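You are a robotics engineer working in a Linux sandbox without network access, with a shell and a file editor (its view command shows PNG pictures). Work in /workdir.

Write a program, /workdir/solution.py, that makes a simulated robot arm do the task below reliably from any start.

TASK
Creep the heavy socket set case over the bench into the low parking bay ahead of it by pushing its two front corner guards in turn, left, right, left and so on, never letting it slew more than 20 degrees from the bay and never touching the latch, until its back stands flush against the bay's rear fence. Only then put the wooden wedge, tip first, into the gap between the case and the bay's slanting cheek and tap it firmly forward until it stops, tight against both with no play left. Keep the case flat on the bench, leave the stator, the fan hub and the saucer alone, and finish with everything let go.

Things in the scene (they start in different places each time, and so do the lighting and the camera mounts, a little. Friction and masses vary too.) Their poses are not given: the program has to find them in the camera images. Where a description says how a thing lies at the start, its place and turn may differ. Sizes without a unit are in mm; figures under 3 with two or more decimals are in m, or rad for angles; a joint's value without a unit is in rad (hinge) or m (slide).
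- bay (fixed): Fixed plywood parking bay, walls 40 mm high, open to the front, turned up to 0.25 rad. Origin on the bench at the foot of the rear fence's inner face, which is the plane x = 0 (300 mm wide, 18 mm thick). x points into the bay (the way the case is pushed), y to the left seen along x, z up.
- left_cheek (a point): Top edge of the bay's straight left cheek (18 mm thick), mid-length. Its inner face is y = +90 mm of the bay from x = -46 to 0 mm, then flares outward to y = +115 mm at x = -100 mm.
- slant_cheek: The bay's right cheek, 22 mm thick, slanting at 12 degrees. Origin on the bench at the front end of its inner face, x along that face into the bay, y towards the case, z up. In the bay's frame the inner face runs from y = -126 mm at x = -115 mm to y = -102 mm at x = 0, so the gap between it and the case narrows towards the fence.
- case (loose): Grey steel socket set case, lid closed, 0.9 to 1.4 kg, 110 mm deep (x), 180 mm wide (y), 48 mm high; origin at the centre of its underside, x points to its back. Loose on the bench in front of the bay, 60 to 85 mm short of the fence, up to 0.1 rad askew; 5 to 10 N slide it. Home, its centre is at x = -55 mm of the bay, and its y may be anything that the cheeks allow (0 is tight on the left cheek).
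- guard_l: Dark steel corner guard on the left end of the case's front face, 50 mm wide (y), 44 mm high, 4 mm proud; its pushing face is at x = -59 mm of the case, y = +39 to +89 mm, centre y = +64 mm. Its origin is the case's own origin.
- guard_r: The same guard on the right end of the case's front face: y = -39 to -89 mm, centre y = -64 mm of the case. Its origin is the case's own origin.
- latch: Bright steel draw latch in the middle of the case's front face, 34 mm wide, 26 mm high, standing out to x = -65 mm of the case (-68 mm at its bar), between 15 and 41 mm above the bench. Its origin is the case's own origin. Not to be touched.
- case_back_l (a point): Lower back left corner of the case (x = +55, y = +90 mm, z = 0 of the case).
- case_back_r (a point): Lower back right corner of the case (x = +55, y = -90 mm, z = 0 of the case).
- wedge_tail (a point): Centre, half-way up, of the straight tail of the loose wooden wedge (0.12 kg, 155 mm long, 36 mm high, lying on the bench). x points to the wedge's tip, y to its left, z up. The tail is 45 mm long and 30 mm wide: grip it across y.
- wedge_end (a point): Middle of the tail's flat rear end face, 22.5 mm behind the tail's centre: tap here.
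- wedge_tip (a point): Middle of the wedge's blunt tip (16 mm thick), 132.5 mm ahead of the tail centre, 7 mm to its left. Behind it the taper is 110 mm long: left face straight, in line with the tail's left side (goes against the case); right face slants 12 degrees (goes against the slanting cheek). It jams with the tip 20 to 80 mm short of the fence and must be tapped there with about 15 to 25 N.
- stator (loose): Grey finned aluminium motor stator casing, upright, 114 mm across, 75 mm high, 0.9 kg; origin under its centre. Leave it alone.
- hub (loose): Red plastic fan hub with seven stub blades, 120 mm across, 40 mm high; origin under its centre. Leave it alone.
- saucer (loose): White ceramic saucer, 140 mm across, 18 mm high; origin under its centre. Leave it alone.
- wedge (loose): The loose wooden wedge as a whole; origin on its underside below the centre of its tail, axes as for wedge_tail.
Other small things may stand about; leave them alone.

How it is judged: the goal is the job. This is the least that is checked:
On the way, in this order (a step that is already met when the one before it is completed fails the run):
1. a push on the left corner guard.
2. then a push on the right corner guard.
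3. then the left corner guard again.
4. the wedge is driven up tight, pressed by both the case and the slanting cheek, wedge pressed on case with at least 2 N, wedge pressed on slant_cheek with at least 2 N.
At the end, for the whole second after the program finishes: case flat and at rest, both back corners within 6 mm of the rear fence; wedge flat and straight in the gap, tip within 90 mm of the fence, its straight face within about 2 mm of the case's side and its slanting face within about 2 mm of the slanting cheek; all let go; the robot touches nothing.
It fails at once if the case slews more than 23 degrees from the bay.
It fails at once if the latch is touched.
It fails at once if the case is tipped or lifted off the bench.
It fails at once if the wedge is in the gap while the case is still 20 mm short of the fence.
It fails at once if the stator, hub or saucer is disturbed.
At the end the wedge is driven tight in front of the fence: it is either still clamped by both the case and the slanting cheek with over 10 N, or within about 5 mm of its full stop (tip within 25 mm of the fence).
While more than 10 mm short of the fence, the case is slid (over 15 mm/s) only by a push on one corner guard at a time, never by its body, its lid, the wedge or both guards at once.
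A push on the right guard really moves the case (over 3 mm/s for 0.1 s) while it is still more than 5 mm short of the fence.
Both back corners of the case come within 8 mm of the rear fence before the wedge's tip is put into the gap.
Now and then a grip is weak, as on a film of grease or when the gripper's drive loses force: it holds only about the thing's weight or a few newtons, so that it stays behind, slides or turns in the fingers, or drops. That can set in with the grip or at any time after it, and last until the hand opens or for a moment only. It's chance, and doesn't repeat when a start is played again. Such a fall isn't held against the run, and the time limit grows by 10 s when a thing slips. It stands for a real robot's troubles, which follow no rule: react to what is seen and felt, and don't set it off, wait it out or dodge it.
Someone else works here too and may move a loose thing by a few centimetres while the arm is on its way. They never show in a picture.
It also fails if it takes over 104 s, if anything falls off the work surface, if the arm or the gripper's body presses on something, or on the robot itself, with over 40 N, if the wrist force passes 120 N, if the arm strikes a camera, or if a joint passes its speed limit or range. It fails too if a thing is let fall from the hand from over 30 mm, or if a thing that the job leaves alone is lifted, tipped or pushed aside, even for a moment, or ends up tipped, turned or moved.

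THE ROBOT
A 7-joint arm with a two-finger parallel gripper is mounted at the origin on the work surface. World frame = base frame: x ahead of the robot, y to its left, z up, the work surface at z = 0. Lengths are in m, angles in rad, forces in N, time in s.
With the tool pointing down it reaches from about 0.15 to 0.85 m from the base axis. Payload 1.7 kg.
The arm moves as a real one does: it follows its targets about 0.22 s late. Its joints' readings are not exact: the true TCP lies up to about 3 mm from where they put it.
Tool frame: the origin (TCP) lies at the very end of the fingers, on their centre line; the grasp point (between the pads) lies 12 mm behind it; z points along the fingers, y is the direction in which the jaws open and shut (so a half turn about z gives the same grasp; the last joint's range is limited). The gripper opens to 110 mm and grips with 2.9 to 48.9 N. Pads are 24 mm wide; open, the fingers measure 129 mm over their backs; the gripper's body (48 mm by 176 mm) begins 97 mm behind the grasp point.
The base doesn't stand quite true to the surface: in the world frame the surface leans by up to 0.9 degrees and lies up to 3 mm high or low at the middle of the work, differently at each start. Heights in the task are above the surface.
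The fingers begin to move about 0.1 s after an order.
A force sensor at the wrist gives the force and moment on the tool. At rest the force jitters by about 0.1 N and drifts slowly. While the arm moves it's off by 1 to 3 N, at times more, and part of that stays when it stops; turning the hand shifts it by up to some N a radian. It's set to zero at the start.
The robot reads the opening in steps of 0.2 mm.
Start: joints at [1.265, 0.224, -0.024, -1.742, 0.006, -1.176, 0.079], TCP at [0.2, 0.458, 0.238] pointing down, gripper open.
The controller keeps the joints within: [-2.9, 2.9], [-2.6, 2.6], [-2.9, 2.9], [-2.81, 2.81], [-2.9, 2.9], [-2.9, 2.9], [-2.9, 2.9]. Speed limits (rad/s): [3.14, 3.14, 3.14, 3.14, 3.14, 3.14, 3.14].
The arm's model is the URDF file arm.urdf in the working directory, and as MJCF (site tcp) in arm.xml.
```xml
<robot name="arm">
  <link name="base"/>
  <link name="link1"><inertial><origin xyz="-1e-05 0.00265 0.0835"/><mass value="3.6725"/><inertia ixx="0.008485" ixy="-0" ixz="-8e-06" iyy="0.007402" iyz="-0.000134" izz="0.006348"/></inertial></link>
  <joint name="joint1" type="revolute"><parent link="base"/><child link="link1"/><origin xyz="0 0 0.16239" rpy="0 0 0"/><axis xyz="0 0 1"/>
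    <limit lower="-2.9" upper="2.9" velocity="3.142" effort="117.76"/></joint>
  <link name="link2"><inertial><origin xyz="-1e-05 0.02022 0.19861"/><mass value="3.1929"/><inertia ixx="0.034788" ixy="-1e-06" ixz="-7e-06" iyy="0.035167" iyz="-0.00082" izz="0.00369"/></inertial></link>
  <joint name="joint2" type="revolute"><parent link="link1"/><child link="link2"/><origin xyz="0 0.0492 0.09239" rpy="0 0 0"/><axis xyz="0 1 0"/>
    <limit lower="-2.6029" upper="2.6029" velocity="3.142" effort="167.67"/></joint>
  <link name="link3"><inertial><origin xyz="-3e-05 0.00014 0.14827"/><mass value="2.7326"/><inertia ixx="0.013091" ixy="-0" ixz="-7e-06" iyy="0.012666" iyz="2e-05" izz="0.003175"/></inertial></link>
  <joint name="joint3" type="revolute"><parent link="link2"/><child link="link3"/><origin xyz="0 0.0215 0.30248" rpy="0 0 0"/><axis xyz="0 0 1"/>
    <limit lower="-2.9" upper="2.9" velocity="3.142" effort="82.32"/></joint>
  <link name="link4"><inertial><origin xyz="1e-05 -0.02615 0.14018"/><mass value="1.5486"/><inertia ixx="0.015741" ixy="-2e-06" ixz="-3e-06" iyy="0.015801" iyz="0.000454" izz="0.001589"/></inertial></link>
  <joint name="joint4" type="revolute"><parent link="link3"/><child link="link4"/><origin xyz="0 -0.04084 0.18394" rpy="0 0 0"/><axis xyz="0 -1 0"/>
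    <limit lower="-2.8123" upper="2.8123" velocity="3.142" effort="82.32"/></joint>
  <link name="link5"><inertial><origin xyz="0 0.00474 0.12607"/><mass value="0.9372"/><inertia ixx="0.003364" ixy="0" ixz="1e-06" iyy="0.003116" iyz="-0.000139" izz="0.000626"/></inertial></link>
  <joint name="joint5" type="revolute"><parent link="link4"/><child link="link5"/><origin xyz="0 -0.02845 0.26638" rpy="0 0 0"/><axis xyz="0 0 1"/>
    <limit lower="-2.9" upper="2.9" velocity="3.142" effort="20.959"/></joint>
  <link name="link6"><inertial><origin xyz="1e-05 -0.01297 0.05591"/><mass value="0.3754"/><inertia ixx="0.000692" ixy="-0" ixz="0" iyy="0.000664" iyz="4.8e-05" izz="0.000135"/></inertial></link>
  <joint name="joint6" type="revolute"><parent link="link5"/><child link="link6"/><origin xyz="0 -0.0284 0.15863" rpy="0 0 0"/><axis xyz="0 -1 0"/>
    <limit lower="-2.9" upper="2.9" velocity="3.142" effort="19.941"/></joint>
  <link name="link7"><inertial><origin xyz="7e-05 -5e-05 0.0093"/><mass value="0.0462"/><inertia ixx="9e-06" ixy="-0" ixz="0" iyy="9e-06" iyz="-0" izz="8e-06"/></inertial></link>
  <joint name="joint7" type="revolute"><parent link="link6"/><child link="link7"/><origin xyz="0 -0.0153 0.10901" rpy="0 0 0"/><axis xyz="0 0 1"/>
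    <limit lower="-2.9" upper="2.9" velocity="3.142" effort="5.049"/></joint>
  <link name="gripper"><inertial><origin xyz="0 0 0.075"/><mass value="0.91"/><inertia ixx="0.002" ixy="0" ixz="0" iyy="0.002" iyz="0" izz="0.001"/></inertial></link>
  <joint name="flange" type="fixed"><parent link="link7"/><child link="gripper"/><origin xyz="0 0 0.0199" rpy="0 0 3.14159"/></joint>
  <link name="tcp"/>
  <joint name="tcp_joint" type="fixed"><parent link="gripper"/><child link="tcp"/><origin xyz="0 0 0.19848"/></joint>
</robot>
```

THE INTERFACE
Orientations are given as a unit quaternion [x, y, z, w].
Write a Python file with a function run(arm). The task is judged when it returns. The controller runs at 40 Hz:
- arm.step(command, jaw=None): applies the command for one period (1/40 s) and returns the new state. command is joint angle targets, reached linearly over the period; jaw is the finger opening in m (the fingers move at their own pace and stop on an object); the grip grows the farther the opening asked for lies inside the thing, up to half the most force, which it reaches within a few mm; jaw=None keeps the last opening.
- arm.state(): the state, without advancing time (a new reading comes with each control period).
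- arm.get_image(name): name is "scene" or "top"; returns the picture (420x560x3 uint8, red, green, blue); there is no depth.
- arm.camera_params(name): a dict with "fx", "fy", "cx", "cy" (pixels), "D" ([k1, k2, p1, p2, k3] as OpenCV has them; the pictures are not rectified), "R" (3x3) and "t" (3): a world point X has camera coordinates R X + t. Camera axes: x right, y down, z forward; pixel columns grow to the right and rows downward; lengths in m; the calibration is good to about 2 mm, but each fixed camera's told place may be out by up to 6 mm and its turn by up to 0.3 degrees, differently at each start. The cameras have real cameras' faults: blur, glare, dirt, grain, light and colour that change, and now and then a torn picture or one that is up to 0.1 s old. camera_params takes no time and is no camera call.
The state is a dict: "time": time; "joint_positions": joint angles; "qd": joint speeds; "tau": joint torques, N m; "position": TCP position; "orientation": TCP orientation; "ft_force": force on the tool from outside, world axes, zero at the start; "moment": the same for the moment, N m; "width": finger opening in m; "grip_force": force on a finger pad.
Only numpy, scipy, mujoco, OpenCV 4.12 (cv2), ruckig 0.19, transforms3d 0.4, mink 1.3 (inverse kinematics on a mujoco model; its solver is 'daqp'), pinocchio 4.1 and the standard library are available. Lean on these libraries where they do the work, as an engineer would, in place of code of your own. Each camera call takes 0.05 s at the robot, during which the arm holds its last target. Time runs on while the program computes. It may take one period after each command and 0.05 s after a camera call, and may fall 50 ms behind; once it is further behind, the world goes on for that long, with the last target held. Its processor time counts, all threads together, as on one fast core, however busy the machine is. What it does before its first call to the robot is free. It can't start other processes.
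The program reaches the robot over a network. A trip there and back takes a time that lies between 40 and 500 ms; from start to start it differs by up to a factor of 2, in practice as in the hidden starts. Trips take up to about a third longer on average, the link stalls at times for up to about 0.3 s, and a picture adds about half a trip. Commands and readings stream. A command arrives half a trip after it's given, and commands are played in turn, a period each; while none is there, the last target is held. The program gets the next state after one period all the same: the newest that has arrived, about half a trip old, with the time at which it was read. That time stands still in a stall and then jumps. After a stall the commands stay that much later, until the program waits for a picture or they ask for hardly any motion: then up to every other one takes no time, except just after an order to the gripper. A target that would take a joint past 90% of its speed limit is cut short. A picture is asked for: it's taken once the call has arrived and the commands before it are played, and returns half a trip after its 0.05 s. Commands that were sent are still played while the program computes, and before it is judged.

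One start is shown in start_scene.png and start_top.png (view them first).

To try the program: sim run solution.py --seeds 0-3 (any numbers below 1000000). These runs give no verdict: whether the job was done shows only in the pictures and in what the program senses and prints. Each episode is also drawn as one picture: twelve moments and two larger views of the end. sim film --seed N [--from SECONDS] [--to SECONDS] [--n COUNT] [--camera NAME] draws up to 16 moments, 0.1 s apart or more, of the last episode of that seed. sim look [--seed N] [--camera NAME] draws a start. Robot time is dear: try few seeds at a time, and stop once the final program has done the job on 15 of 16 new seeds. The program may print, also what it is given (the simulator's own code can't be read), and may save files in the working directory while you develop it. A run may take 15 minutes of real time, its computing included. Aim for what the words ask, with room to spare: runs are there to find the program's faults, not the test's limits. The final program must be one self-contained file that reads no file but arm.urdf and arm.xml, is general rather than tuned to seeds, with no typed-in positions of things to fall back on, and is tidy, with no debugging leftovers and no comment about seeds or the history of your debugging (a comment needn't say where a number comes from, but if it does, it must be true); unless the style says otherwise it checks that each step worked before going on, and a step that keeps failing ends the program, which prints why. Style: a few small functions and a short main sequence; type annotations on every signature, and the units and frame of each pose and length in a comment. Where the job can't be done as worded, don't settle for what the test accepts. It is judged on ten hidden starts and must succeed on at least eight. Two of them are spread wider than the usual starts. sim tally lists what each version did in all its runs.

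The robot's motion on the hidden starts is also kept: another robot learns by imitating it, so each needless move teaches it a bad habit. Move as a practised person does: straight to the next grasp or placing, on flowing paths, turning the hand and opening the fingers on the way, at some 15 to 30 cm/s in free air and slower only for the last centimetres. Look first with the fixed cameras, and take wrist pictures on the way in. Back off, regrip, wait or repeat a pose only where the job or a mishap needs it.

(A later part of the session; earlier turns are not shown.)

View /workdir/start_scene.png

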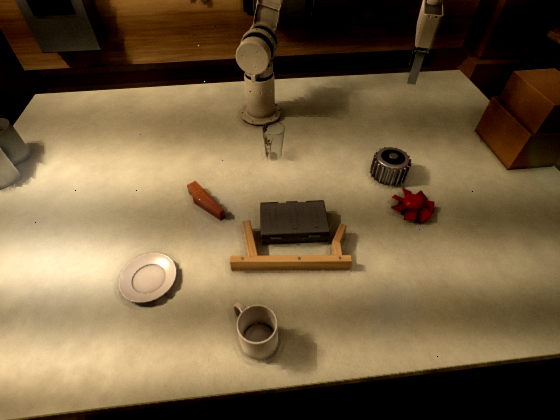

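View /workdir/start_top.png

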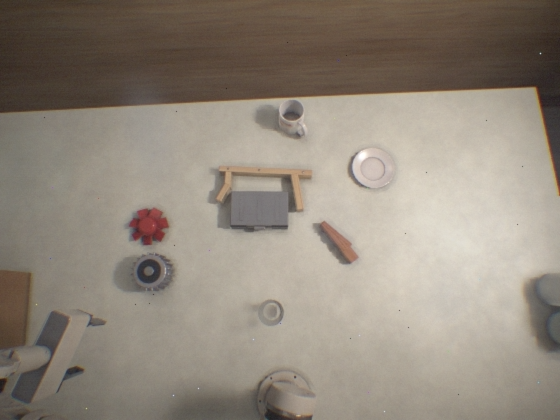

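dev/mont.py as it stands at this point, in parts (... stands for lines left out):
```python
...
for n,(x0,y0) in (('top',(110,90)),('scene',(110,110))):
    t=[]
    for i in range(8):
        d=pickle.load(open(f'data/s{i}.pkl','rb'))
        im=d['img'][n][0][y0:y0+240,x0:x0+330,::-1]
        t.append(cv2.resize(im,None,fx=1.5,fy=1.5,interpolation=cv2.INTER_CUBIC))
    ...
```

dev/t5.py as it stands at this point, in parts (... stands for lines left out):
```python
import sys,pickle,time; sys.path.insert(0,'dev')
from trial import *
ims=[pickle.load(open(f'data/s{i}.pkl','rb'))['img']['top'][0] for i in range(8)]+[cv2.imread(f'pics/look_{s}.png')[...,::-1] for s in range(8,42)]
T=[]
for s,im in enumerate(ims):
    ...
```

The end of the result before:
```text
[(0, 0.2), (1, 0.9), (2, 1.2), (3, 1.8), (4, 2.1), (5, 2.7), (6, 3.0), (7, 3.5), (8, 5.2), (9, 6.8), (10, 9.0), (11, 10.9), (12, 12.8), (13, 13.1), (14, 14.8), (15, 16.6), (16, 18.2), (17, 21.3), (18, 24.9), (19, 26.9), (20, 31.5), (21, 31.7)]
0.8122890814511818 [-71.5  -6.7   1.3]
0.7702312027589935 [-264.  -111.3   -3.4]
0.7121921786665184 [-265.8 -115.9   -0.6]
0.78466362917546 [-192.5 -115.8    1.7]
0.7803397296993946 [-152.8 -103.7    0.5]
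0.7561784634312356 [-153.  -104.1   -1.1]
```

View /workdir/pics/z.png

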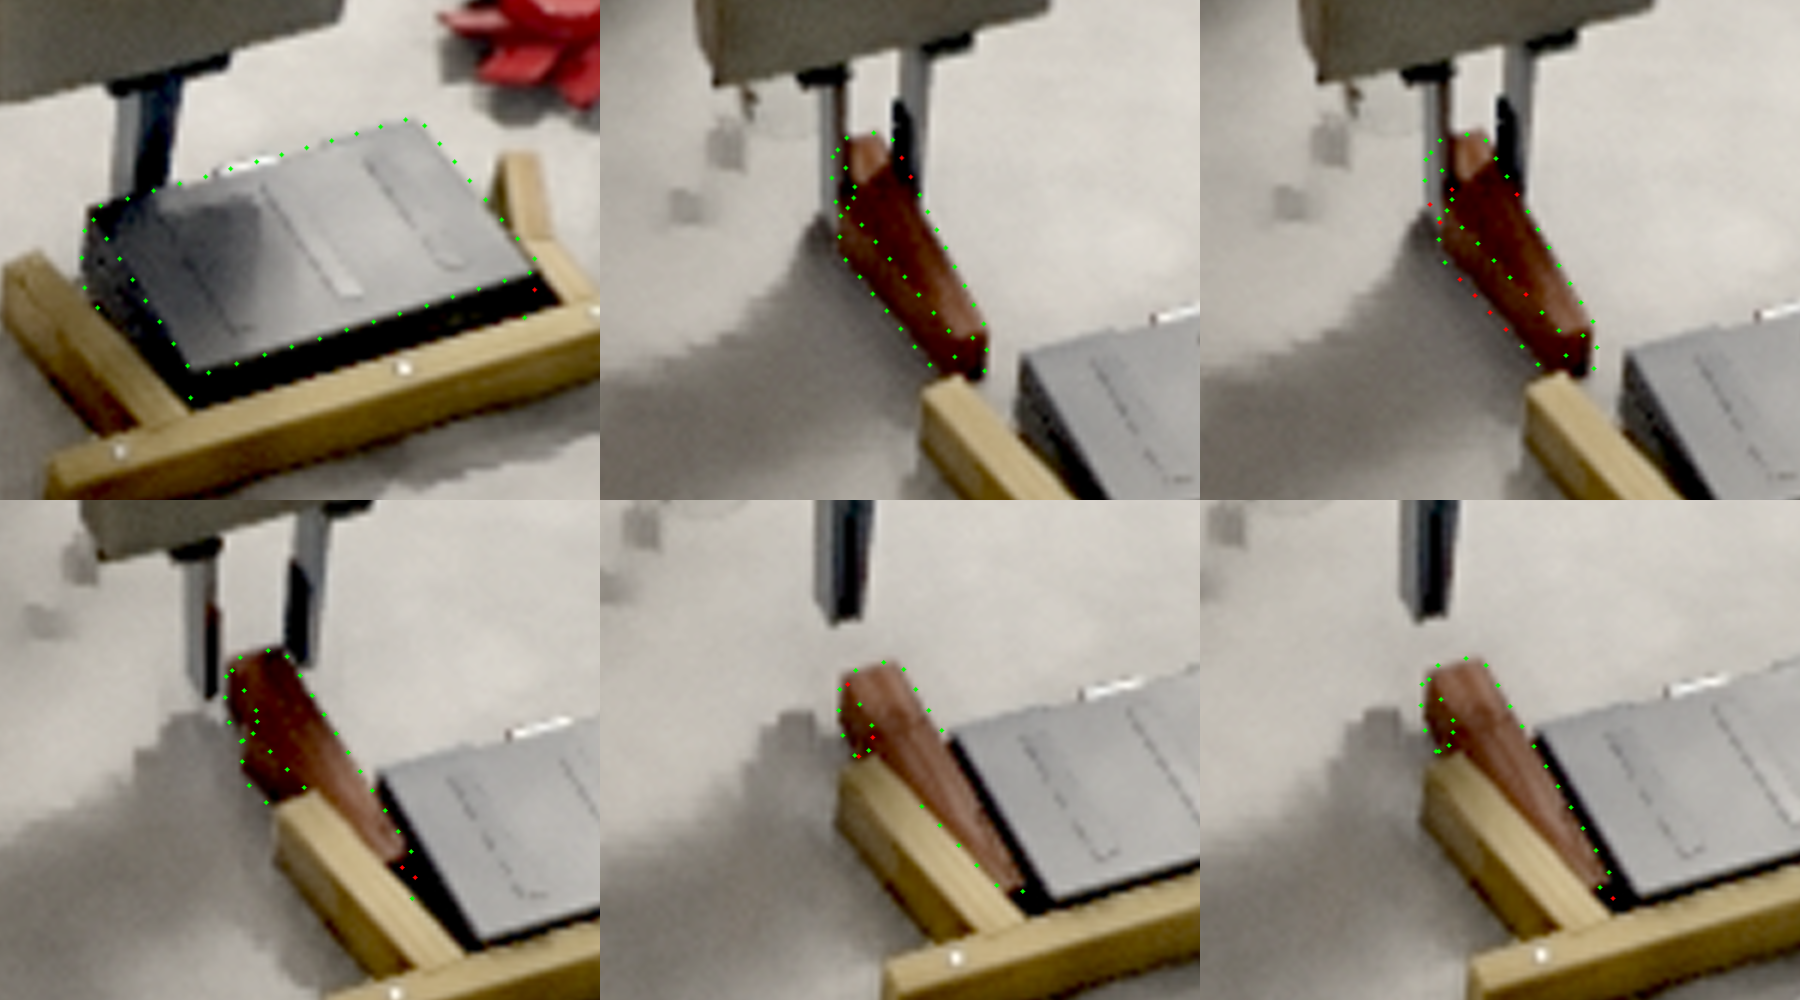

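```bash
cd /workdir; cat > solution.py <<'E'
"""Creep the socket set case into its bay by its corner guards, then wedge it tight.

The things' known outlines are fitted to the edges in the pictures. Both cameras are used at the start; after that the
scene camera, which the arm does not block, checks each step. Contacts correct the offset between camera and arm.

Lengths are in m, angles in rad, forces in N. A pose is [x, y, yaw] on the bench. A hand pose is the TCP's
[x, y, yaw, z] with the fingers down and the jaws moving across the yaw.
"""
from __future__ import annotations

from copy import copy
from math import cos, pi, sin
from typing import Any, Callable

import cv2
import mink
import mujoco
import numpy as np
from scipy.optimize import least_squares
from scipy.spatial.transform import Rotation

Array = np.ndarray
cv2.setNumThreads(1)

PERIOD = 0.025  # s
TRIES = 4
CELL = 0.003  # m, grid of the coarse picture search
SURE = 0.6  # share of an outline that must be found in a picture
WORKSPACE = np.array([0.5, 0, 0])  # pose, world frame: middle of the bench area that is searched

AHEAD, UP = np.array([1.0, 0, 0, 0]), np.array([0, 0, 0, 1.0])  # hand pose directions, bay frame
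FAST, CARRY, SLOW, PUSH = 0.25, 0.18, 0.10, 0.05  # m/s, mean speeds
GIVE = np.array([0.00062, 0, 0, 0.00021])  # m/N, bay frame: how far the target must lead the hand to push ahead
PAD, FINGER = 0.012, 0.0095  # m, the shut fingers' half sizes along and across the hand's yaw
HOVER_Z, PUSH_Z, GRIP_Z = 0.070, 0.016, 0.013  # m, TCP heights over the bench

GUARD = np.array([-0.059, 0.062])  # m, case frame: where the left guard is pushed
STANDOFF = 0.022  # m short of the guards, where the fingers clear the latch
TURN_RATE = 6.0  # rad that the case turns per m of push on a guard
MAX_SLEW = 0.12  # rad from the bay, where a push ends
LANE_Y = -0.006  # m, bay frame: half-way between the cheeks for the case's middle
SLANT = 0.2126  # tangent of the slanting cheek's angle
TIP_X, END_X, GRIP_X = 0.1325, -0.0225, -0.003  # m, wedge frame: its tip, its end and the grip
SLIDE_FORCE, SEAT_FORCE, TAP_FORCE = 2.0, 10.0, 22.0  # N


class Failure(Exception):
    """A step could not be done; the message says why."""


# ---------------------------------------------------------------- frames and shapes


def place(pose: Array, points: Any) -> Array:
    """Points [x, y, ...] (m) of the frame at `pose`, given in the frame that `pose` is in."""
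    out = np.array(points, float)
    c, s = cos(pose[2]), sin(pose[2])
    out[..., :2] = out[..., :2] @ np.array([[c, s], [-s, c]]) + pose[:2]
    return out


def compose(frame: Array, pose: Any) -> Array:
    """A pose of `frame`, given in the frame that `frame` is in."""
    return place(frame, pose) + [0, 0, frame[2]]


def relative(frame: Array, pose: Array) -> Array:
    """A pose given in `frame`: the inverse of compose."""
    out = place(np.array([0, 0, -frame[2]]), pose - frame)
    out[2] = (out[2] + pi) % (2 * pi) - pi
    return out


def local(pose: Array, points: Any) -> Array:
    """Points [x, y, ...] (m) given in the frame at `pose`: the inverse of place."""
    return place(relative(pose, np.zeros(3)), points)


class Shape:
    """Upright convex prisms of one height (m), their corners anticlockwise (mm, the thing's own frame)."""

    def __init__(self, name: str, height: float, outlines: list, tint: tuple) -> None:
        self.name, self.height = name, height
        self.tint = np.array(tint, np.float32)  # weights on log red, green and blue that set it off from the bench
        self.planes, inner, points, tangents = [], [], [], []
        for outline in outlines:
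            corners = np.c_[np.array(outline) / 1000, np.zeros(len(outline))]
            sides = np.roll(corners, -1, 0) - corners
            lengths = np.linalg.norm(sides, axis=1)
            normals = np.cross(sides / lengths[:, None], [0, 0, 1])
            self.planes.append(np.r_[np.c_[normals, -(normals * corners).sum(1)], [[0, 0, 1, -height]]])
            inner += [*(corners + corners.mean(0)) / 2, corners.mean(0)]
            for corner, side, length in zip(corners, sides, lengths):
                count = max(1, round(length / 0.014))
                points += [corner + side * (i + 0.5) / count + [0, 0, z] for z in (0, height) for i in range(count)]
                points += [corner + [0, 0, height * part] for part in (0.3, 0.7)]
                tangents += [side / length] * (2 * count) + [[0, 0, 1]] * 2
        outer = (self.distances(np.array(points)) < 0.001).sum(0) == 1
        # Points along the edges with their directions, and points inside the top face (m, own frame).
        self.points, self.tangents, self.inner = np.array(points)[outer], np.array(tangents)[outer], np.array(inner)

    def distances(self, points: Array) -> Array:
        """How far (m) points of the thing's own frame lie outside the walls of each prism."""
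        return np.array([(points @ planes[:-1, :3].T + planes[:-1, 3]).max(1) for planes in self.planes])

    def hides(self, pose: Array, eye: Array, points: Array) -> Array:
        """Which points the thing at `pose` hides from the point `eye` (all m, world frame)."""
        start = local(pose, points)
        rays = local(pose, eye) - start
        hidden = np.zeros(len(points), bool)
        for planes in self.planes:
            rate = rays @ planes[:, :3].T + 1e-12
            cross = -(start @ planes[:, :3].T + planes[:, 3] + 0.0003) / rate
            hidden |= np.where(rate < 0, cross, 0).max(1).clip(0) < np.where(rate > 0, cross, 1).min(1)
        return hidden


BAY = Shape("bay", 0.040, [[(0, -170), (18, -170), (18, 130), (0, 130)],
                           [(-46, 90), (0, 90), (0, 108), (-46, 108)],
                           [(-100, 115), (-46, 90), (-38.4, 106.3), (-92.4, 131.3)],
                           [(-117.5, -147.5), (0, -124.3), (0, -101.8), (-113, -125.8)]], (1.5, 0, -1.5))
# The guards add a little to the outline of the case's front.
CASE = Shape("case", 0.048, [[(-57, -90), (55, -90), (55, 90), (-57, 90)]], (0, 0, 0))
WEDGE = Shape("wedge", 0.036, [[(-22.5, -15), (22.5, -15), (22.5, 15), (-22.5, 15)],
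                               [(22.5, -24.4), (132.5, -1), (132.5, 15), (22.5, 15)]], (2, -2, 0))
Poses = dict[Shape, Array]


# ---------------------------------------------------------------- seeing (world frame)


class Camera:
    """A fixed camera with its latest picture, undistorted."""

    def __init__(self, name: str, params: dict) -> None:
        self.name = name
        self.matrix = np.array([[params["fx"], 0, params["cx"]], [0, params["fy"], params["cy"]], [0, 0, 1]])
        self.rotation, self.shift = np.array(params["R"]), np.array(params["t"])  # world to camera frame, m
        self.maps = cv2.initUndistortRectifyMap(self.matrix, np.array(params["D"]), None, self.matrix, (560, 420),
                                                cv2.CV_32FC1)

    def load(self, picture: Array) -> None:
        self.colour = cv2.remap(picture.astype(np.float32), *self.maps, cv2.INTER_CUBIC).clip(0) + 12
        # Brightness and two boosted colour differences, scaled so that a step of 1 stands out from the grain.
        image = cv2.transform(cv2.sqrt(self.colour), np.array([[1, 1, 1], [3, 0, -3], [1.5, -3, 1.5]]))
        grain = np.median(np.linalg.norm(image[100:320:4, 122:442:4] - image[100:320:4, 120:440:4], axis=2))
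        self.image = image / np.float32(0.6 + 0.8 * grain)

    def moved(self, turn: Array, shift: Array, pivot: Array) -> Camera:
        """This view with the world turned by the rotation vector `turn` about `pivot` (m) and shifted (m)."""
        view, rotation = copy(self), cv2.Rodrigues(turn)[0]
        view.rotation = self.rotation @ rotation
        view.shift = self.shift + self.rotation @ (pivot - rotation @ pivot + shift)
        return view

    def eye(self) -> Array:
        """The camera's place (m)."""
        return -self.rotation.T @ self.shift

    def project(self, points: Array) -> Array:
        """The pixels of points (m)."""
        rays = (points @ self.rotation.T + self.shift) @ self.matrix.T
        return rays[..., :2] / rays[..., 2:]


def sample(image: Array, pixels: Array) -> Array:
    return cv2.remap(image, pixels.astype(np.float32), None, cv2.INTER_LINEAR, borderMode=cv2.BORDER_REPLICATE)


def grid(xs: Array, ys: Array, z: float) -> Array:
    """A level grid of points (m)."""
    return np.stack(np.broadcast_arrays(xs[:, None], ys, z), -1)


def match(camera: Camera, shape: Shape, centre: Array, cells: int, yaws: Array) -> Array:
    """Scores [yaw, x, y] for the shape's top face lying up to `cells` grid cells from the pose `centre`."""
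    margin = round(np.linalg.norm(shape.points[:, :2], axis=1).max() / CELL) + 1
    axis = np.arange(-cells - margin, cells + margin + 1) * CELL
    pixels = camera.project(grid(centre[0] + axis, centre[1] + axis, shape.height))
    dx, dy = np.gradient(cv2.GaussianBlur(sample(camera.image, pixels), (0, 0), 0.8), axis=(0, 1))
    xx, xy, yy = (np.einsum("ijk,ijk->ij", a, b) for a, b in ((dx, dx), (dx, dy), (dy, dy)))
    scale = (cv2.dilate(np.sqrt(xx + yy), np.ones((3, 3))) + 0.4) ** 2  # favours the crest of each edge
    edges = [((yy - xx) * cos(k * pi / 6) - 2 * xy * sin(k * pi / 6)).clip(0) / scale for k in range(12)]
    tint = cv2.log(sample(camera.colour, pixels)) @ shape.tint
    tint = (tint - np.median(tint[::4, ::4])).clip(-0.3, 0.3)
    rim = shape.points[:, 2] == shape.height
    headings = np.arctan2(shape.tangents[rim, 1], shape.tangents[rim, 0])

    def mean_at(maps: list[Array], points: Array, yaw: float) -> Array:
        corners = np.round(place(np.array([0, 0, yaw]), points[:, :2]) / CELL).astype(int) + margin
        return sum(m[i:i + 2 * cells + 1, j:j + 2 * cells + 1] for m, (i, j) in zip(maps, corners)) / len(corners)

    return np.array([mean_at([edges[round(a * 12 / pi) % 12] for a in headings + yaw], shape.points[rim], yaw)
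                     + mean_at([tint] * len(shape.inner), shape.inner, yaw) for yaw in yaws])


class Edges:
    """A shape's visible edges, matched to the picture's edges within about `spread` pixels."""

    def __init__(self, camera: Camera, shape: Shape, poses: Poses, spread: float) -> None:
        world = place(poses[shape], shape.points)
        seen = ~np.any([other.hides(pose, camera.eye(), world) for other, pose in poses.items()], 0)
        seen[-1] |= not seen.any()
        self.points = shape.points[seen]  # m, the shape's frame
        pixels = camera.project(world[seen])
        along = camera.project(place(poses[shape], self.points + 0.001 * shape.tangents[seen])) - pixels
        scale = np.linalg.norm(along, axis=1)
        along /= scale[:, None]
        self.normals = along[:, ::-1] * [1, -1]
        offsets = np.arange(-6, 6.1, 0.5)
        line = pixels[:, None] + offsets[:, None] * self.normals[:, None]
        profile = np.mean([sample(camera.image, line + k * along[:, None]) for k in (-2, -1, 0, 1, 2)], 0)
        slope = np.linalg.norm(profile[:, 3:] - profile[:, :-3], axis=2)
        left, mid, right = slope[:, :-2], slope[:, 1:-1], slope[:, 2:]
        peak = offsets[4:-1] - 0.75 + 0.25 * (left - right) / np.minimum(left - 2 * mid + right, -1e-6)
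        merit = (mid > left) * (mid >= right) * mid ** 2 / (mid ** 2 + 1) * np.exp(-0.5 * (peak / spread) ** 2)
        best = np.arange(len(merit)), merit.argmax(1)
        self.pixels = pixels + peak[best].clip(-6, 6)[:, None] * self.normals
        trust = np.where(self.points[:, 2] == 0, 0.4, 1) * (scale > 0.12)  # shadows blur the foot
        self.weights = merit[best] * trust
        buried = sum((other.distances(local(pose, world)).min(0) < -0.005).sum()
                     for other, pose in poses.items() if other is not shape)
        # The share of the outline that was found; points inside other things count against it.
        self.share = self.weights.sum() / max(trust.sum() + buried, 12)

    def misses(self, camera: Camera, pose: Array) -> Array:
        """Weighted distances (pixels) from the picture's edges with the shape at `pose`."""
        return np.sqrt(self.weights) * ((camera.project(place(pose, self.points)) - self.pixels) * self.normals).sum(1)


def refine(camera: Camera, shape: Shape, pose: Array, others: Poses) -> tuple[Array, float]:
    """`pose` fitted to the picture's edges, and the share of the outline found there."""
    for spread in (2.0, 1.4, 1.0, 0.8):
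        edges = Edges(camera, shape, {**others, shape: pose}, spread)
        pose = pose + least_squares(lambda step: np.r_[edges.misses(camera, pose + step), step * [30, 30, 3]],
                                    np.zeros(3), method="lm", max_nfev=8).x
    return pose, edges.share


def locate(camera: Camera, shape: Shape, centre: Array, reach: float, turn: float,
           others: Poses) -> tuple[Array, float]:
    """The best fitting pose within `reach` (m) and `turn` (rad) of the pose `centre`, and its outline's share."""
    cells, yaws = round(reach / CELL), centre[2] + np.linspace(-turn, turn, 2 * round(turn / 0.05) + 1)
    scores, guesses = match(camera, shape, centre, cells, yaws), [centre]
    for _ in range(5):
        k, i, j = np.unravel_index(scores.argmax(), scores.shape)
        guesses.append(np.array([centre[0] + (i - cells) * CELL, centre[1] + (j - cells) * CELL, yaws[k]]))
        scores[max(k - 2, 0):k + 3, max(i - 2, 0):i + 3, max(j - 2, 0):j + 3] = -1
    return max((refine(camera, shape, guess, others) for guess in guesses), key=lambda fit: fit[1])


def align(cameras: list[Camera], views: list[Poses]) -> tuple[list[Camera], Poses]:
    """Correct both cameras so that they agree on the poses each has seen, with the bench as z = 0."""
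    shapes, pivot = list(views[0]), np.r_[views[0][BAY][:2], 0]
    edges = [[Edges(camera, shape, view, 0.8) for shape in shapes] for camera, view in zip(cameras, views)]

    def unpack(v: Array) -> tuple[list[Camera], Array]:
        """v holds the bench's and the mounts' errors, in standard deviations, and then the poses."""
        lean, rise = np.r_[0.007 * v[:2], 0], np.r_[0, 0, 0.002 * v[2]]
        return ([camera.moved(0.002 * mount[:3], 0.003 * mount[3:], camera.eye()).moved(lean, rise, pivot)
                 for camera, mount in zip(cameras, v[3:15].reshape(2, 6))], v[15:].reshape(-1, 3))

    def misses(v: Array) -> Array:
        moved, poses = unpack(v)
        return np.concatenate([v[:15]] + [edge.misses(camera, pose) for camera, row in zip(moved, edges)
                                          for edge, pose in zip(row, poses)])

    start = np.r_[np.zeros(15), np.ravel(list(views[0].values()))]
    corrected, found = unpack(least_squares(misses, start, method="lm", ftol=1e-3).x)
    return corrected, dict(zip(shapes, found))


def find_clutter(top: Camera, poses: Poses) -> Array:
    """Points [x, y] (m, bay frame) in front of the bay where something other than the wedge stands."""
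    grey = cv2.GaussianBlur(cv2.log(cv2.medianBlur(top.colour.mean(2), 3)), (0, 0), 1.0)
    marks = cv2.morphologyEx(grey, cv2.MORPH_BLACKHAT, np.ones((11, 11))) > 0.03  # narrow and dark: no soft shadow
    _, labels, stats, _ = cv2.connectedComponentsWithStats(marks.astype(np.uint8))
    marks &= stats[labels, cv2.CC_STAT_AREA] > 100
    area = place(poses[BAY], grid(np.arange(-0.45, -0.25, CELL), np.arange(-0.7, 0.1, CELL), 0.06))
    points = area[sample(marks.astype(np.float32), top.project(area)) > 0.5]
    return local(poses[BAY], points[WEDGE.distances(local(poses[WEDGE], points)).min(0) > 0.05])[:, :2]


def survey(arm: Any) -> tuple[Camera, Camera, Poses]:
    """The corrected top and scene cameras, and the poses of the bay, the wedge and the case."""
    top, scene = (Camera(name, arm.camera_params(name)) for name in ("top", "scene"))
    for _ in range(TRIES):
        for camera in (top, scene):
            camera.load(arm.get_image(camera.name))
        above, aside, found = {}, {}, True
        for shape, turn in ((BAY, 0.5), (WEDGE, 1.6)):
            above[shape], top_share = locate(top, shape, WORKSPACE, 0.48, turn, above)
            aside[shape], scene_share = locate(scene, shape, above[shape], 0.03, 0.1, aside)
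            found &= top_share > 0.35 and scene_share > SURE
        if found:
            cameras, poses = align([top, scene], [above, aside])
            poses[CASE], share = locate(cameras[1], CASE, compose(poses[BAY], [-0.13, 0, 0]), 0.05, 0.25, poses)
            if share > SURE:
                return *cameras, poses
    raise Failure("the bay, the case and the wedge could not all be found")


class World:
    """What is known of the things' poses, kept up to date with the scene camera."""

    def __init__(self, arm: Any) -> None:
        self.arm = arm
        top, self.camera, self.poses = survey(arm)  # world frame
        self.clutter = find_clutter(top, self.poses)

    def in_bay(self, shape: Shape) -> Array:
        """A thing's pose in the bay frame."""
        return relative(self.poses[BAY], self.poses[shape])

    def expect(self, shape: Shape, pose: Array) -> None:
        """Note the pose (bay frame) that a thing should have now."""
        self.poses[shape] = compose(self.poses[BAY], pose)

    def look(self, *shapes: Shape, lift: float = 0.0) -> bool:
        """Update the shapes' poses from a new picture, the wedge being `lift` (m) over the bench; True if seen.

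        A pose far from the expected one counts only once a second picture agrees.
        """
        last = dict(self.poses)
        for attempt in range(TRIES):
            self.camera.load(self.arm.get_image("scene"))
            if Edges(self.camera, BAY, {BAY: self.poses[BAY]}, 0.8).share < SURE:  # the picture is torn
                continue
            confirmed = True
            for shape in shapes:
                view = self.camera.moved(np.zeros(3), np.array([0, 0, lift if shape is WEDGE else 0]), np.zeros(3))
                pose, share = locate(view, shape, self.poses[shape], 0.05 + 0.03 * attempt, 0.3 + 0.3 * attempt,
                                     {BAY: self.poses[BAY]} if shape is CASE else self.poses)
                confirmed &= share > SURE and np.all(abs(relative(last[shape], pose)) < [0.012, 0.012, 0.1])
                last[shape] = pose
            if confirmed:
                self.poses = last
                return True
        return False

    def see(self, *shapes: Shape) -> None:
        """Look, and give up if the things are not seen."""
        if not self.look(*shapes):
            raise Failure(f"the {' or the '.join(shape.name for shape in shapes)} is not to be seen")


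# ---------------------------------------------------------------- moving (bay frame)


class Hand:
    """Moves the gripper through hand poses."""

    def __init__(self, arm: Any, model: mujoco.MjModel, bay: Array) -> None:
        self.arm, self.bay = arm, bay.copy()  # the bay's pose in the world frame, as the arm's readings have it
        self.joints = mink.Configuration(model, arm.state()["joint_positions"])
        self.tcp = mink.FrameTask("tcp", "site", position_cost=1.0, orientation_cost=0.5)
        self.posture = mink.PostureTask(model, cost=[0, 0, 0.01, 0, 0.01, 0, 0])
        self.posture.set_target_from_configuration(self.joints)
        self.limits = [mink.ConfigurationLimit(model)]
        self.target, self.zero = self.pose(), np.zeros(3)

    def pose(self) -> Array:
        """The hand pose last reported."""
        state = self.arm.state()
        (x, y, z), axes = state["position"], Rotation.from_quat(state["orientation"]).as_matrix()
        return np.r_[relative(self.bay, np.array([x, y, np.arctan2(axes[1, 0], axes[0, 0])])), z]

    def force(self) -> Array:
        """The force on the hand (N, bay axes) since the last tare."""
        return place(np.array([0, 0, -self.bay[2]]), self.arm.state()["ft_force"] - self.zero)

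    def strain(self) -> float:
        """The size of that force (N)."""
        return float(np.linalg.norm(self.force()))

    def width(self) -> float:
        """The fingers' opening (m)."""
        return self.arm.state()["width"]

    def tare(self) -> None:
        self.zero = self.arm.state()["ft_force"]

    def shift_frame(self, offset: Any) -> None:
        """Take the bay to lie further along `offset` ([x, y] in m, bay axes) in the arm's readings."""
        self.bay[:2] = place(self.bay, offset)
        self.target[:2] -= offset

    def step(self, target: Array, jaw: float | None = None) -> None:
        """Command a hand pose, and an opening (m), for one period."""
        x, y, yaw = compose(self.bay, target[:3])
        down = mink.SO3.from_rpy_radians(pi, 0, yaw)
        self.tcp.set_target(mink.SE3.from_rotation_and_translation(down, np.array([x, y, target[3]])))
        for _ in range(2):
            speeds = mink.solve_ik(self.joints, [self.tcp, self.posture], PERIOD, "daqp", 1e-6, limits=self.limits)
            self.joints.integrate_inplace(speeds, PERIOD)
        self.arm.step(self.joints.q, jaw)
        self.target = np.array(target)

    def move(self, *legs: tuple[Array, float], jaw: float | None = None,
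             until: Callable[[], bool] = lambda: False) -> bool:
        """Flow through legs of (hand pose, mean speed in m/s); True if `until` cut the move short.

        Each leg is a minimum-jerk move that overlaps the next. The fingers go to `jaw` (m) on the last leg.
        """
        corners = np.array([self.target] + [pose for pose, _ in legs])
        spans = np.diff(corners, axis=0)
        lengths = np.maximum(np.linalg.norm(spans[:, [0, 1, 3]], axis=1), 0.2 * abs(spans[:, 2]))
        times = np.maximum(lengths / [speed for _, speed in legs], 2.0 * np.sqrt(lengths)).clip(PERIOD)
        starts = np.r_[0, np.cumsum(times[:-1] - 0.5 * np.minimum(times[:-1], times[1:]))]
        for now in np.arange(PERIOD, starts[-1] + times[-1] + PERIOD, PERIOD):
            s = ((now - starts) / times).clip(0, 1)
            self.step(corners[0] + (10 * s ** 3 - 15 * s ** 4 + 6 * s ** 5) @ spans, jaw if s[-1] > 0 else None)
            if until():
                return True
        return False

    def hold(self, seconds: float, jaw: float | None = None, until: Callable[[], bool] = lambda: False) -> bool:
        """Stay for up to `seconds`; True if `until` ended the wait."""
        for _ in range(round(seconds / PERIOD)):
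            self.step(self.target, jaw)
            if until():
                return True
        return False

    def fly(self, goal: Array, jaw: float) -> None:
        """Go over everything on the bench to a hand pose at hover height, first backing off whatever is touched."""
        if self.target[3] > 2 * HOVER_Z:
            legs = [goal + UP * 0.06]
        elif self.target[3] < HOVER_Z - 0.01:
            clear = self.pose() - AHEAD * 0.014
            legs = [clear, np.r_[clear[:3], HOVER_Z]]
        else:
            legs = []
        self.move(*[(pose, FAST) for pose in legs + [goal]], jaw=jaw)

    def press(self, force: float, slope: float, limit: float) -> bool:
        """Push ahead with about `force` (N), veering left by `slope`; True if stalled short of x = `limit` (m).

        The target leads the reported pose by the arm's give, so that late readings cannot raise the force.
        """
        start, load, trail = self.target, 0.0, []
        for _ in range(round(8 / PERIOD)):
            x, now, felt = self.pose()[0], self.arm.state()["time"], -self.force()[0]
            earlier = [past for time, past in trail if time <= now - 0.3]
            if earlier and abs(x - earlier[-1]) < 0.0003 and felt > 0.6 * force:
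                return True
            if x > limit:
                break
            trail.append((now, x))
            load += 0.3 * (np.clip(felt, 0, force) - load)
            ahead = self.target[0] + np.clip(0.2 * (x + force * GIVE[0] - self.target[0]), 0, PUSH * PERIOD)
            self.step(np.array([ahead, start[1] + slope * max(x - start[0], 0), 0, start[3] + load * GIVE[3]]))
        return False


# ---------------------------------------------------------------- the case (bay frame; side is +1 left, -1 right)


def back_corners(case: Array) -> Array:
    """The left and right back corners ([x, y] in m) of the case at the pose `case`."""
    return place(case, [[0.055, 0.090], [0.055, -0.090]])


def fence_gaps(world: World) -> Array:
    """How far (m) the case's left and right back corners are short of the fence."""
    return -back_corners(world.in_bay(CASE))[:, 0]


def is_home(world: World) -> bool:
    return fence_gaps(world).max() < 0.005


def slant_y(x: float) -> float:
    """The y (m) of the slanting cheek's inner face at `x` (m)."""
    return -0.1018 + SLANT * x


def at_guard(case: Array, side: int) -> Array:
    """The hand pose in which the shut fingers touch a guard of the case at the pose `case`."""
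    x, y = place(case, GUARD * [1, side])
    return np.array([x - PAD - FINGER * abs(sin(case[2])), y, 0, PUSH_Z])


def plan_push(case: Array, side: int) -> tuple[Array, Array]:
    """The longest push that keeps the case fairly straight and off the cheeks: its travel [x, y] (m), the end pose."""
    contact = GUARD * [1, side]
    heading = np.array([1, np.clip((LANE_Y - place(case, GUARD * [1, 0])[1]) / 0.025, -0.4, 0.4)])
    for length in np.arange(0, 0.0325, 0.0005):
        yaw = case[2] - TURN_RATE * length * (side + heading[1])
        after = np.r_[place(case, contact) + length * heading - place(np.array([0, 0, yaw]), contact), yaw]
        left, right = back_corners(after)
        if side > 0:
            gap, room = -left[0], right[1] - slant_y(right[0])
        else:
            gap, room = -right[0], np.interp(left[0], [-0.100, -0.046], [0.115, 0.090]) - left[1]
        if gap <= 0 or length >= 0.008 and (room < 0.0015 or -side * yaw > MAX_SLEW):
            break
    return length * heading, after


def push_guard(hand: Hand, world: World, side: int, leave: Array) -> None:
    """Go by way of the hand pose `leave` to a guard and push it; seat the corner if it reaches the fence."""
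    touch = at_guard(world.in_bay(CASE), side)
    travel, after = plan_push(world.in_bay(CASE), side)
    start = touch - STANDOFF * np.array([1, travel[1] / max(travel[0], 0.008), 0, 0])
    end, jam = touch + np.r_[travel, 0, 0] + GIVE * SLIDE_FORCE, hand.strain() + 15
    jammed = hand.move((leave, FAST), (start, FAST), (end, PUSH), until=lambda: hand.strain() > jam)
    if not jammed and back_corners(after)[0 if side > 0 else 1, 0] > -0.002:
        hand.press(SEAT_FORCE, 0, end[0] + 0.012)
    else:
        hand.hold(0.15)
    world.expect(CASE, after)
    world.see(CASE)


def creep_case(hand: Hand, world: World) -> None:
    """Push the guards in turn, left first, until both back corners stand against the fence."""
    def over_left_guard() -> Array:
        return at_guard(world.in_bay(CASE), 1) - AHEAD * STANDOFF + UP * (HOVER_Z - PUSH_Z)

    hand.fly(over_left_guard(), jaw=0.0)
    world.see(CASE)
    hand.tare()
    leave, was_firm, idle = over_left_guard(), False, 0
    for count in range(20):
        side, gaps_before = -1 if count % 2 else 1, fence_gaps(world)
        push_guard(hand, world, side, leave)
        gaps, touch = fence_gaps(world), at_guard(world.in_bay(CASE), side)
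        firm, moved = -hand.force()[0] > 0.6 * SEAT_FORCE, (gaps_before - gaps).max() > 0.003
        offset = hand.pose() - touch
        if (firm or moved) and np.linalg.norm(offset[:2]) < 0.02:  # the fingers are on the guard
            hand.shift_frame([offset[0] * (0.5 if count else 1), 0])
        if count >= 2 and firm and is_home(world) and (was_firm or gaps.max() < 0.0025 and np.ptp(gaps) < 0.0015):
            return
        idle = 0 if moved else idle + 1
        if idle > TRIES:
            break
        leave, was_firm = touch - AHEAD * STANDOFF, firm
    raise Failure("the case does not go home against the fence")


# ---------------------------------------------------------------- the wedge (bay frame)


def at_wedge(wedge: Array, x: float, z: float) -> Array:
    """The hand pose in line with the wedge at the pose `wedge`, `x` (m) ahead of its tail's centre and `z` (m) up."""
    return np.r_[compose(wedge, [x, 0, 0]), z]


def holds_tail(hand: Hand) -> bool:
    return abs(hand.width() - 0.030) < 0.005


def in_gap(world: World) -> bool:
    """Whether the wedge lies straight, its tip well in between the case and the slanting cheek."""
    wedge = world.in_bay(WEDGE)
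    x, y = place(wedge, [TIP_X, 0.007])
    return x > -0.105 and slant_y(x) < y < world.in_bay(CASE)[1] - 0.090 and abs(wedge[2]) < 0.2


def grasp_wedge(hand: Hand, world: World) -> bool:
    """Take the wedge by its tail; True if the tail is between the fingers."""
    hand.fly(at_wedge(world.in_bay(WEDGE), GRIP_X, HOVER_Z), jaw=0.064)
    world.see(CASE, WEDGE)
    hand.tare()
    grip = at_wedge(world.in_bay(WEDGE), GRIP_X, GRIP_Z)
    if not is_home(world) or hand.move((np.r_[grip[:3], HOVER_Z - 0.005], FAST), (grip, SLOW),
                                       until=lambda: hand.force()[2] > 10):
        return False
    hand.hold(0.1)
    hand.hold(1.5, jaw=0.0, until=lambda: hand.arm.state()["grip_force"] > 10 or hand.width() < 0.02)
    return holds_tail(hand)


def plan_carry(hand: Hand, world: World) -> list[Array]:
    """Hand poses to the mouth of the gap: low round the slanting cheek if that way is clear, else over it."""
    lane_y, low = world.in_bay(CASE)[1] - 0.112, GRIP_Z + 0.008
    mouth = np.array([-0.132 - TIP_X + GRIP_X, lane_y, 0, low])
    corner = np.array([mouth[0] - 0.005, max(hand.target[1], -0.19), 0, low])
    sweep = np.r_[np.linspace(hand.target, corner, 20), np.linspace(corner, mouth, 5)]
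    if not any((abs(local(pose[:3], world.clutter)) < [0.045, 0.100]).all(1).any() for pose in sweep):
        return [np.r_[hand.target[:3], low], corner, mouth]
    high = GRIP_Z + CASE.height + 0.006
    return [np.r_[hand.target[:3], high], np.array([-0.100 - TIP_X + GRIP_X, lane_y, 0, high])]


def carry_wedge(hand: Hand, world: World) -> bool:
    """Bring the wedge's tip to the mouth of the gap; True if it is seen there, still straight in the fingers."""
    lost = hand.move(*[(pose, CARRY) for pose in plan_carry(hand, world)],
                     until=lambda: not holds_tail(hand) or np.linalg.norm(hand.force()[:2]) > 12)
    lost = lost or hand.hold(0.2, until=lambda: not holds_tail(hand))
    world.expect(WEDGE, compose((hand.pose() if lost else hand.target)[:3], [-GRIP_X, 0, 0]))
    if lost or not world.look(CASE, WEDGE, lift=hand.target[3] - GRIP_Z):
        return False
    grip = relative(world.in_bay(WEDGE), hand.pose()[:3])
    return holds_tail(hand) and is_home(world) and bool(np.all(abs(grip) < [0.03, 0.015, 0.12]))


def insert_wedge(hand: Hand, world: World) -> bool:
    """Slide the wedge in until almost snug, let go and shut the fingers behind it; True if it lies in the gap."""
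    # The jaws set the wedge's heading better than the picture does; its taper shows where it is.
    taper = place(world.in_bay(WEDGE), [0.1, 0])
    grip_x, off_y = hand.pose()[:2] - (taper - [0.1, 0])
    hand.shift_frame([0, off_y])
    case_side = world.in_bay(CASE)[1] - 0.090
    snug_x = (case_side - 0.016 - slant_y(0)) / SLANT - TIP_X
    goal = np.array([max(snug_x - 0.014, -0.085 - TIP_X), case_side - 0.0165, 0])
    lined_up = np.array([hand.target[0], case_side - 0.021, 0, hand.target[3]])
    hand.tare()
    hand.move((lined_up, SLOW), (np.r_[lined_up[:3], GRIP_Z + 0.008], SLOW),
              (at_wedge(goal, grip_x, GRIP_Z + 0.003), PUSH), until=lambda: hand.strain() > 12)
    hand.hold(0.15)
    hand.hold(1.0, jaw=0.046, until=lambda: hand.width() > 0.036)
    wedge = np.array([hand.pose()[0] - grip_x, hand.target[1], 0])
    hand.move((at_wedge(wedge, END_X - PAD - 0.014, GRIP_Z), FAST))
    hand.hold(0.15)
    hand.step(hand.target, jaw=0.0)
    world.expect(WEDGE, wedge)
    world.see(WEDGE)
    return in_gap(world)


def put_down(hand: Hand) -> None:
    """After a failed try, set down and let go of whatever is still in the fingers."""
    if 0.01 < hand.width() < 0.05:
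        hand.move((hand.pose(), SLOW))
        hand.move((np.r_[hand.target[:3], GRIP_Z + 0.003], PUSH), until=lambda: hand.force()[2] > 8)
        hand.hold(0.15)
        hand.hold(1.0, jaw=0.064, until=lambda: hand.width() > 0.05)


def tap_wedge(hand: Hand, world: World) -> None:
    """Drive the wedge up with the shut fingers, and tap its end until a firm tap no longer moves it."""
    hand.hold(1.0, until=lambda: hand.width() < 0.004)
    hand.tare()
    hand.move((at_wedge(world.in_bay(WEDGE), END_X - PAD, GRIP_Z) * [1, 1, 0, 1], SLOW))
    for _ in range(TRIES):
        if not hand.press(TAP_FORCE, SLANT, limit=-0.170):
            raise Failure("the wedge does not come up tight")
        touch = np.array([hand.pose()[0], hand.target[1], 0, GRIP_Z])
        hand.move((touch - AHEAD * 0.008, FAST), (touch, SLOW), (touch + GIVE * TAP_FORCE, SLOW))
        hand.hold(0.3)
        firm = hand.hold(1.0, until=lambda: -hand.force()[0] > 15)
        if firm and hand.pose()[0] - touch[0] < 0.0008:
            world.expect(WEDGE, np.array([touch[0] + PAD - END_X, touch[1], 0]))
            return
        hand.move((np.array([hand.pose()[0], touch[1], 0, GRIP_Z]), SLOW))
    raise Failure("the wedge does not stop under firm taps")


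def park_and_wedge(hand: Hand, world: World) -> None:
    for _ in range(TRIES):
        if not is_home(world):
            creep_case(hand, world)
        if grasp_wedge(hand, world) and carry_wedge(hand, world) and insert_wedge(hand, world):
            tap_wedge(hand, world)
            return
        print("The wedge did not get into the gap; trying again.")
        put_down(hand)
    raise Failure("the wedge could not be put into the gap")


def run(arm: Any) -> None:
    model = mujoco.MjModel.from_xml_path("arm.xml")
    try:
        world = World(arm)
        hand = Hand(arm, model, world.poses[BAY])
        park_and_wedge(hand, world)
        clear = hand.pose() - AHEAD * 0.02
        hand.move((clear, FAST), (np.r_[clear[:3], HOVER_Z], FAST))
        world.see(CASE, WEDGE)
        if not (is_home(world) and in_gap(world)):
            raise Failure("the case or the wedge is out of place after tapping")
        tip_gap = -place(world.in_bay(WEDGE), [TIP_X, 0])[0]
        print(f"Done: the case's back corners are within {1000 * fence_gaps(world).max():.1f} mm of the fence "
              f"and the wedge is tight with its tip {1000 * tip_gap:.0f} mm short of it.")
    except Failure as failure:
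        print(f"Stopped: {failure}.")
E
cat > dev/trace.py <<'E'


_f=lambda p:' '.join('%.1f'%v for v in np.array(p)*([1e3,1e3,57.3,1e3][:len(p)]))
_loc=locate; _sh=[]
def locate(*a):
    r=_loc(*a); _sh.append('%.2f'%r[1]); return r
_look=World.look
def look(self,*shapes,lift=0.):
    e=[self.in_bay(s) for s in shapes]; r=_look(self,*shapes,lift=lift)
    print('%.1f'%self.arm.state()['time'],'look',r,*['%s %s (exp %s)'%(s.name,_f(self.in_bay(s)),_f(x)) for s,x in zip(shapes,e)],*_sh,'| F',np.round(_H[0].force(),1)); _sh.clear(); return r
World.look=look
_H=[];_hi=Hand.__init__
def hi(self,*a): _hi(self,*a); _H[:]=[self]; print('bay',_f(self.bay))
Hand.__init__=hi
_sf=Hand.shift_frame
def sf(self,o): print('     shift',_f(o)); _sf(self,o)
Hand.shift_frame=sf
_pr=Hand.press
def pr(self,*a,**k):
    t=self.arm.state()['time'];r=_pr(self,*a,**k); print('     press',r,'%.1fs'%(self.arm.state()['time']-t),_f(self.pose()),np.round(self.force(),1)); return r
Hand.press=pr
_pc=plan_carry
def plan_carry(*a):
    r=_pc(*a); print('     route','low' if len(r)==3 else 'HOP'); return r
E
echo 'cd /workdir; cat solution.py dev/trace.py dev/rec.py > dev/trial.py' > dev/build.sh; sh dev/build.sh
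cat > dev/t7.py <<'E'
import sys,pickle,time; sys.path.insert(0,'.')
from solution import *
np.set_printoptions(suppress=True,linewidth=200)
f=lambda p:np.round(p*[1e3,1e3,57.3],1)
class H: pass
def route(P,cl):
    w=H(); w.clutter=cl; w.in_bay=lambda s:np.array([-.055,-.005,0]); h=H(); h.target=at_wedge(relative(P[BAY],P[WEDGE]),GRIP_X,GRIP_Z); return 'low' if len(plan_carry(h,w))==3 else 'HOP'
for i in range(8):
  d=pickle.load(open(f'data/s{i}.pkl','rb'))
  for k in range(3):
    class A:
        n=0
        def camera_params(s,n): return d['cam'][n]
        def get_image(s,n): s.n+=1; return d['img'][n][k]
    a=A();t=time.process_time()
    try: w=World(a)
    except Failure: print(i,k,'FAIL'); continue
    print(i,a.n,f(w.poses[BAY]),f(w.in_bay(CASE)),f(w.poses[WEDGE]),route(w.poses,w.clutter),'%.2f'%(time.process_time()-t))
c=Camera('top',d['cam']['top'])
for s in range(8,44):
    c.load(cv2.imread(f'pics/look_{s}.png')[...,::-1]); P={}
    P[BAY],q=locate(c,BAY,WORKSPACE,.48,.5,P); P[WEDGE],q2=locate(c,WEDGE,WORKSPACE,.48,1.6,P)
    print(s,f(P[BAY]),f(relative(P[BAY],P[WEDGE])),round(q,2),round(q2,2),route(P,find_clutter(c,P)))
E
OMP_NUM_THREADS=1 python dev/t7.py
```

```text
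0 2 [644.2 -76.9 -13.9] [-121.5   -5.7    2.7] [ 422.6 -286.2  -15.6] low 2.23
0 2 [644.2 -76.8 -13.9] [-121.3   -5.5    2.8] [ 422.5 -286.2  -15.7] low 0.92
0 2 [644.2 -76.8 -14. ] [-121.5   -5.8    2.8] [ 422.6 -286.2  -15.6] low 0.69
1 2 [583.6 230.1  12.9] [-133.5   -9.9   -0.9] [ 326.3 -289.5   13.3] HOP 0.89
1 2 [583.6 230.1  12.9] [-133.5  -10.    -0.9] [ 326.2 -289.4   13.3] HOP 0.68
1 2 [583.6 230.1  12.9] [-133.6   -9.9   -1. ] [ 326.2 -289.5   13.4] HOP 0.84
2 0 FAIL
2 2 [597.7   9.4 -11.6] [-124.8   -6.7   -4.5] [ 452.9 -356.3  -13.2] HOP 0.94
2 2 FAIL
3 0 FAIL
3 1 FAIL
3 2 FAIL
4 2 [647.2 -19.8 -12. ] [-126.3   -8.6   -3.9] [ 472.2 -275.4   -2.9] HOP 0.63
4 2 [647.1 -19.8 -12. ] [-126.4   -8.6   -3.9] [ 472.2 -275.3   -2.9] HOP 0.94
4 2 [647.2 -19.8 -12. ] [-126.3   -8.5   -3.9] [ 472.4 -275.2   -2.9] HOP 0.66
5 2 [654.  161.8  -6.1] [-139.1  -11.9   -5.3] [ 444.6 -234.    16.8] low 0.76
5 2 [654.  161.8  -6.1] [-139.3  -11.8   -5.2] [ 444.6 -233.8   16.6] low 1.15
5 2 [654.  161.7  -6.1] [-139.3  -12.    -5.3] [ 444.9 -233.9   16.7] low 0.80
6 0 FAIL
6 2 [653.   42.   -3.5] [-117.3   -9.3   -1.8] [ 408.  -224.1   24.3] low 0.62
6 2 FAIL
7 2 [595.2 208.3  -7.7] [-131.8   -6.3    3.7] [ 445.  -307.1   -6.6] HOP 1.15
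7 2 [595.2 208.2  -7.7] [-131.7   -6.2    3.8] [ 445.  -307.    -6.8] HOP 0.83
7 2 [595.1 208.2  -7.7] [-131.8   -6.4    3.7] [ 445.  -307.1   -6.7] HOP 0.78
8 [701.5  19.5  -1. ] [-259.7 -366.7   26.9] 0.81 0.72 low
9 [620.6 -59.3  15.1] [-128.2 -211.7  -10.2] 0.84 0.72 low
10 [614.6 167.5  -9.4] [ -48.9 -511.1   14.3] 0.84 0.81 HOP
11 [695.   56.7  -3.7] [-234.  -297.3   33.8] 0.83 0.92 low
12 [646.1  88.5   0.7] [-158.3 -379.3   18.4] 0.78 0.84 low
13 [708.1  88.8 -13.6] [ -79.6 -458.7   40.8] 0.75 0.74 HOP
14 [596.  176.7  -5.3] [-205.6 -519.7   13.1] 0.82 0.77 HOP
15 [627.9  29.9  15.2] [-155.3 -227.4   12.4] 0.77 0.81 low
16 [641.1  43.9   3.5] [-155.5 -307.    10.9] 0.9 0.84 low
17 [643.5 -88.4   7.1] [-364.6 -220.   -26.4] 0.8 0.79 low
18 [687.8  33.4  -4. ] [-202.4 -269.1   14.4] 0.82 0.78 low
19 [643.5  24.6   4.9] [-198.1 -326.9   12.2] 0.83 0.78 low
20 [621.  -28.5   1.7] [-166.9 -360.8   29.9] 0.77 0.82 low
21 [608.4   9.2  10.7] [-122.3 -232.7   -8.5] 0.76 0.81 low
22 [647.5 123.7   0.7] [-108.6 -412.6  -16.8] 0.85 0.62 low
23 [626.8  20.  -12.4] [ -91.6 -397.2   40. ] 0.81 0.91 low
24 [700.6 -64.9  -6.6] [-161.6 -324.9   13.5] 0.82 0.75 low
25 [681.7  17.9   8.7] [-188.6 -321.2   22.8] 0.86 0.95 low
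26 [645.3  59.8  10.6] [-181.4 -286.9   30.8] 0.73 0.82 low
27 [621.4  53.7   2.5] [  4.8  52.  -90.1] 0.81 0.59 low
28 [657.   -9.2  -2.7] [-183.4 -319.4   -2.9] 0.77 0.76 low
29 [653.9  13.5  12.3] [-280.5 -179.2    6.8] 0.77 0.78 low
30 [702.8 -23.5  18.1] [-373.  -214.2  -23.5] 0.74 0.82 low
31 [575.8  99.7  11.7] [ -84.9 -300.3   32.2] 0.9 0.96 HOP
32 [610.8 -17.3  13.5] [  5.2  34.3 -89.9] 0.79 0.59 low
33 [648.9 -37.3   8.5] [-288.1 -284.7  -31. ] 0.85 0.88 low
34 [630.1  25.2   4.1] [-253.9 -363.5   18.9] 0.65 0.83 low
35 [691.1  30.6  -7.6] [-205.  -368.3   -4.5] 0.78 0.56 low
36 [634.2  31.7  15.4] [-311.6 -292.    12.1] 0.79 0.91 low
37 [640.2  54.4  18.2] [-354.8 -329.7    0.5] 0.82 0.93 low
38 [685.   87.2  13. ] [-440.2 -308.2   -4.5] 0.7 0.76 low
39 [706.6  -3.3  22.5] [-269.8 -175.4  -16.6] 0.86 0.78 low
40 [589.4 105.7  12.4] [-212.8 -233.2   16.4] 0.71 0.71 HOP
41 [595.   56.2  10. ] [ -78.5 -284.    25. ] 0.77 0.61 HOP
42 [635.2  82.7  -7. ] [ -25.1 -315.6   44.9] 0.78 0.9 low
43 [685.   87.2  13. ] [-440.2 -308.2   -4.5] 0.7 0.76 low
```

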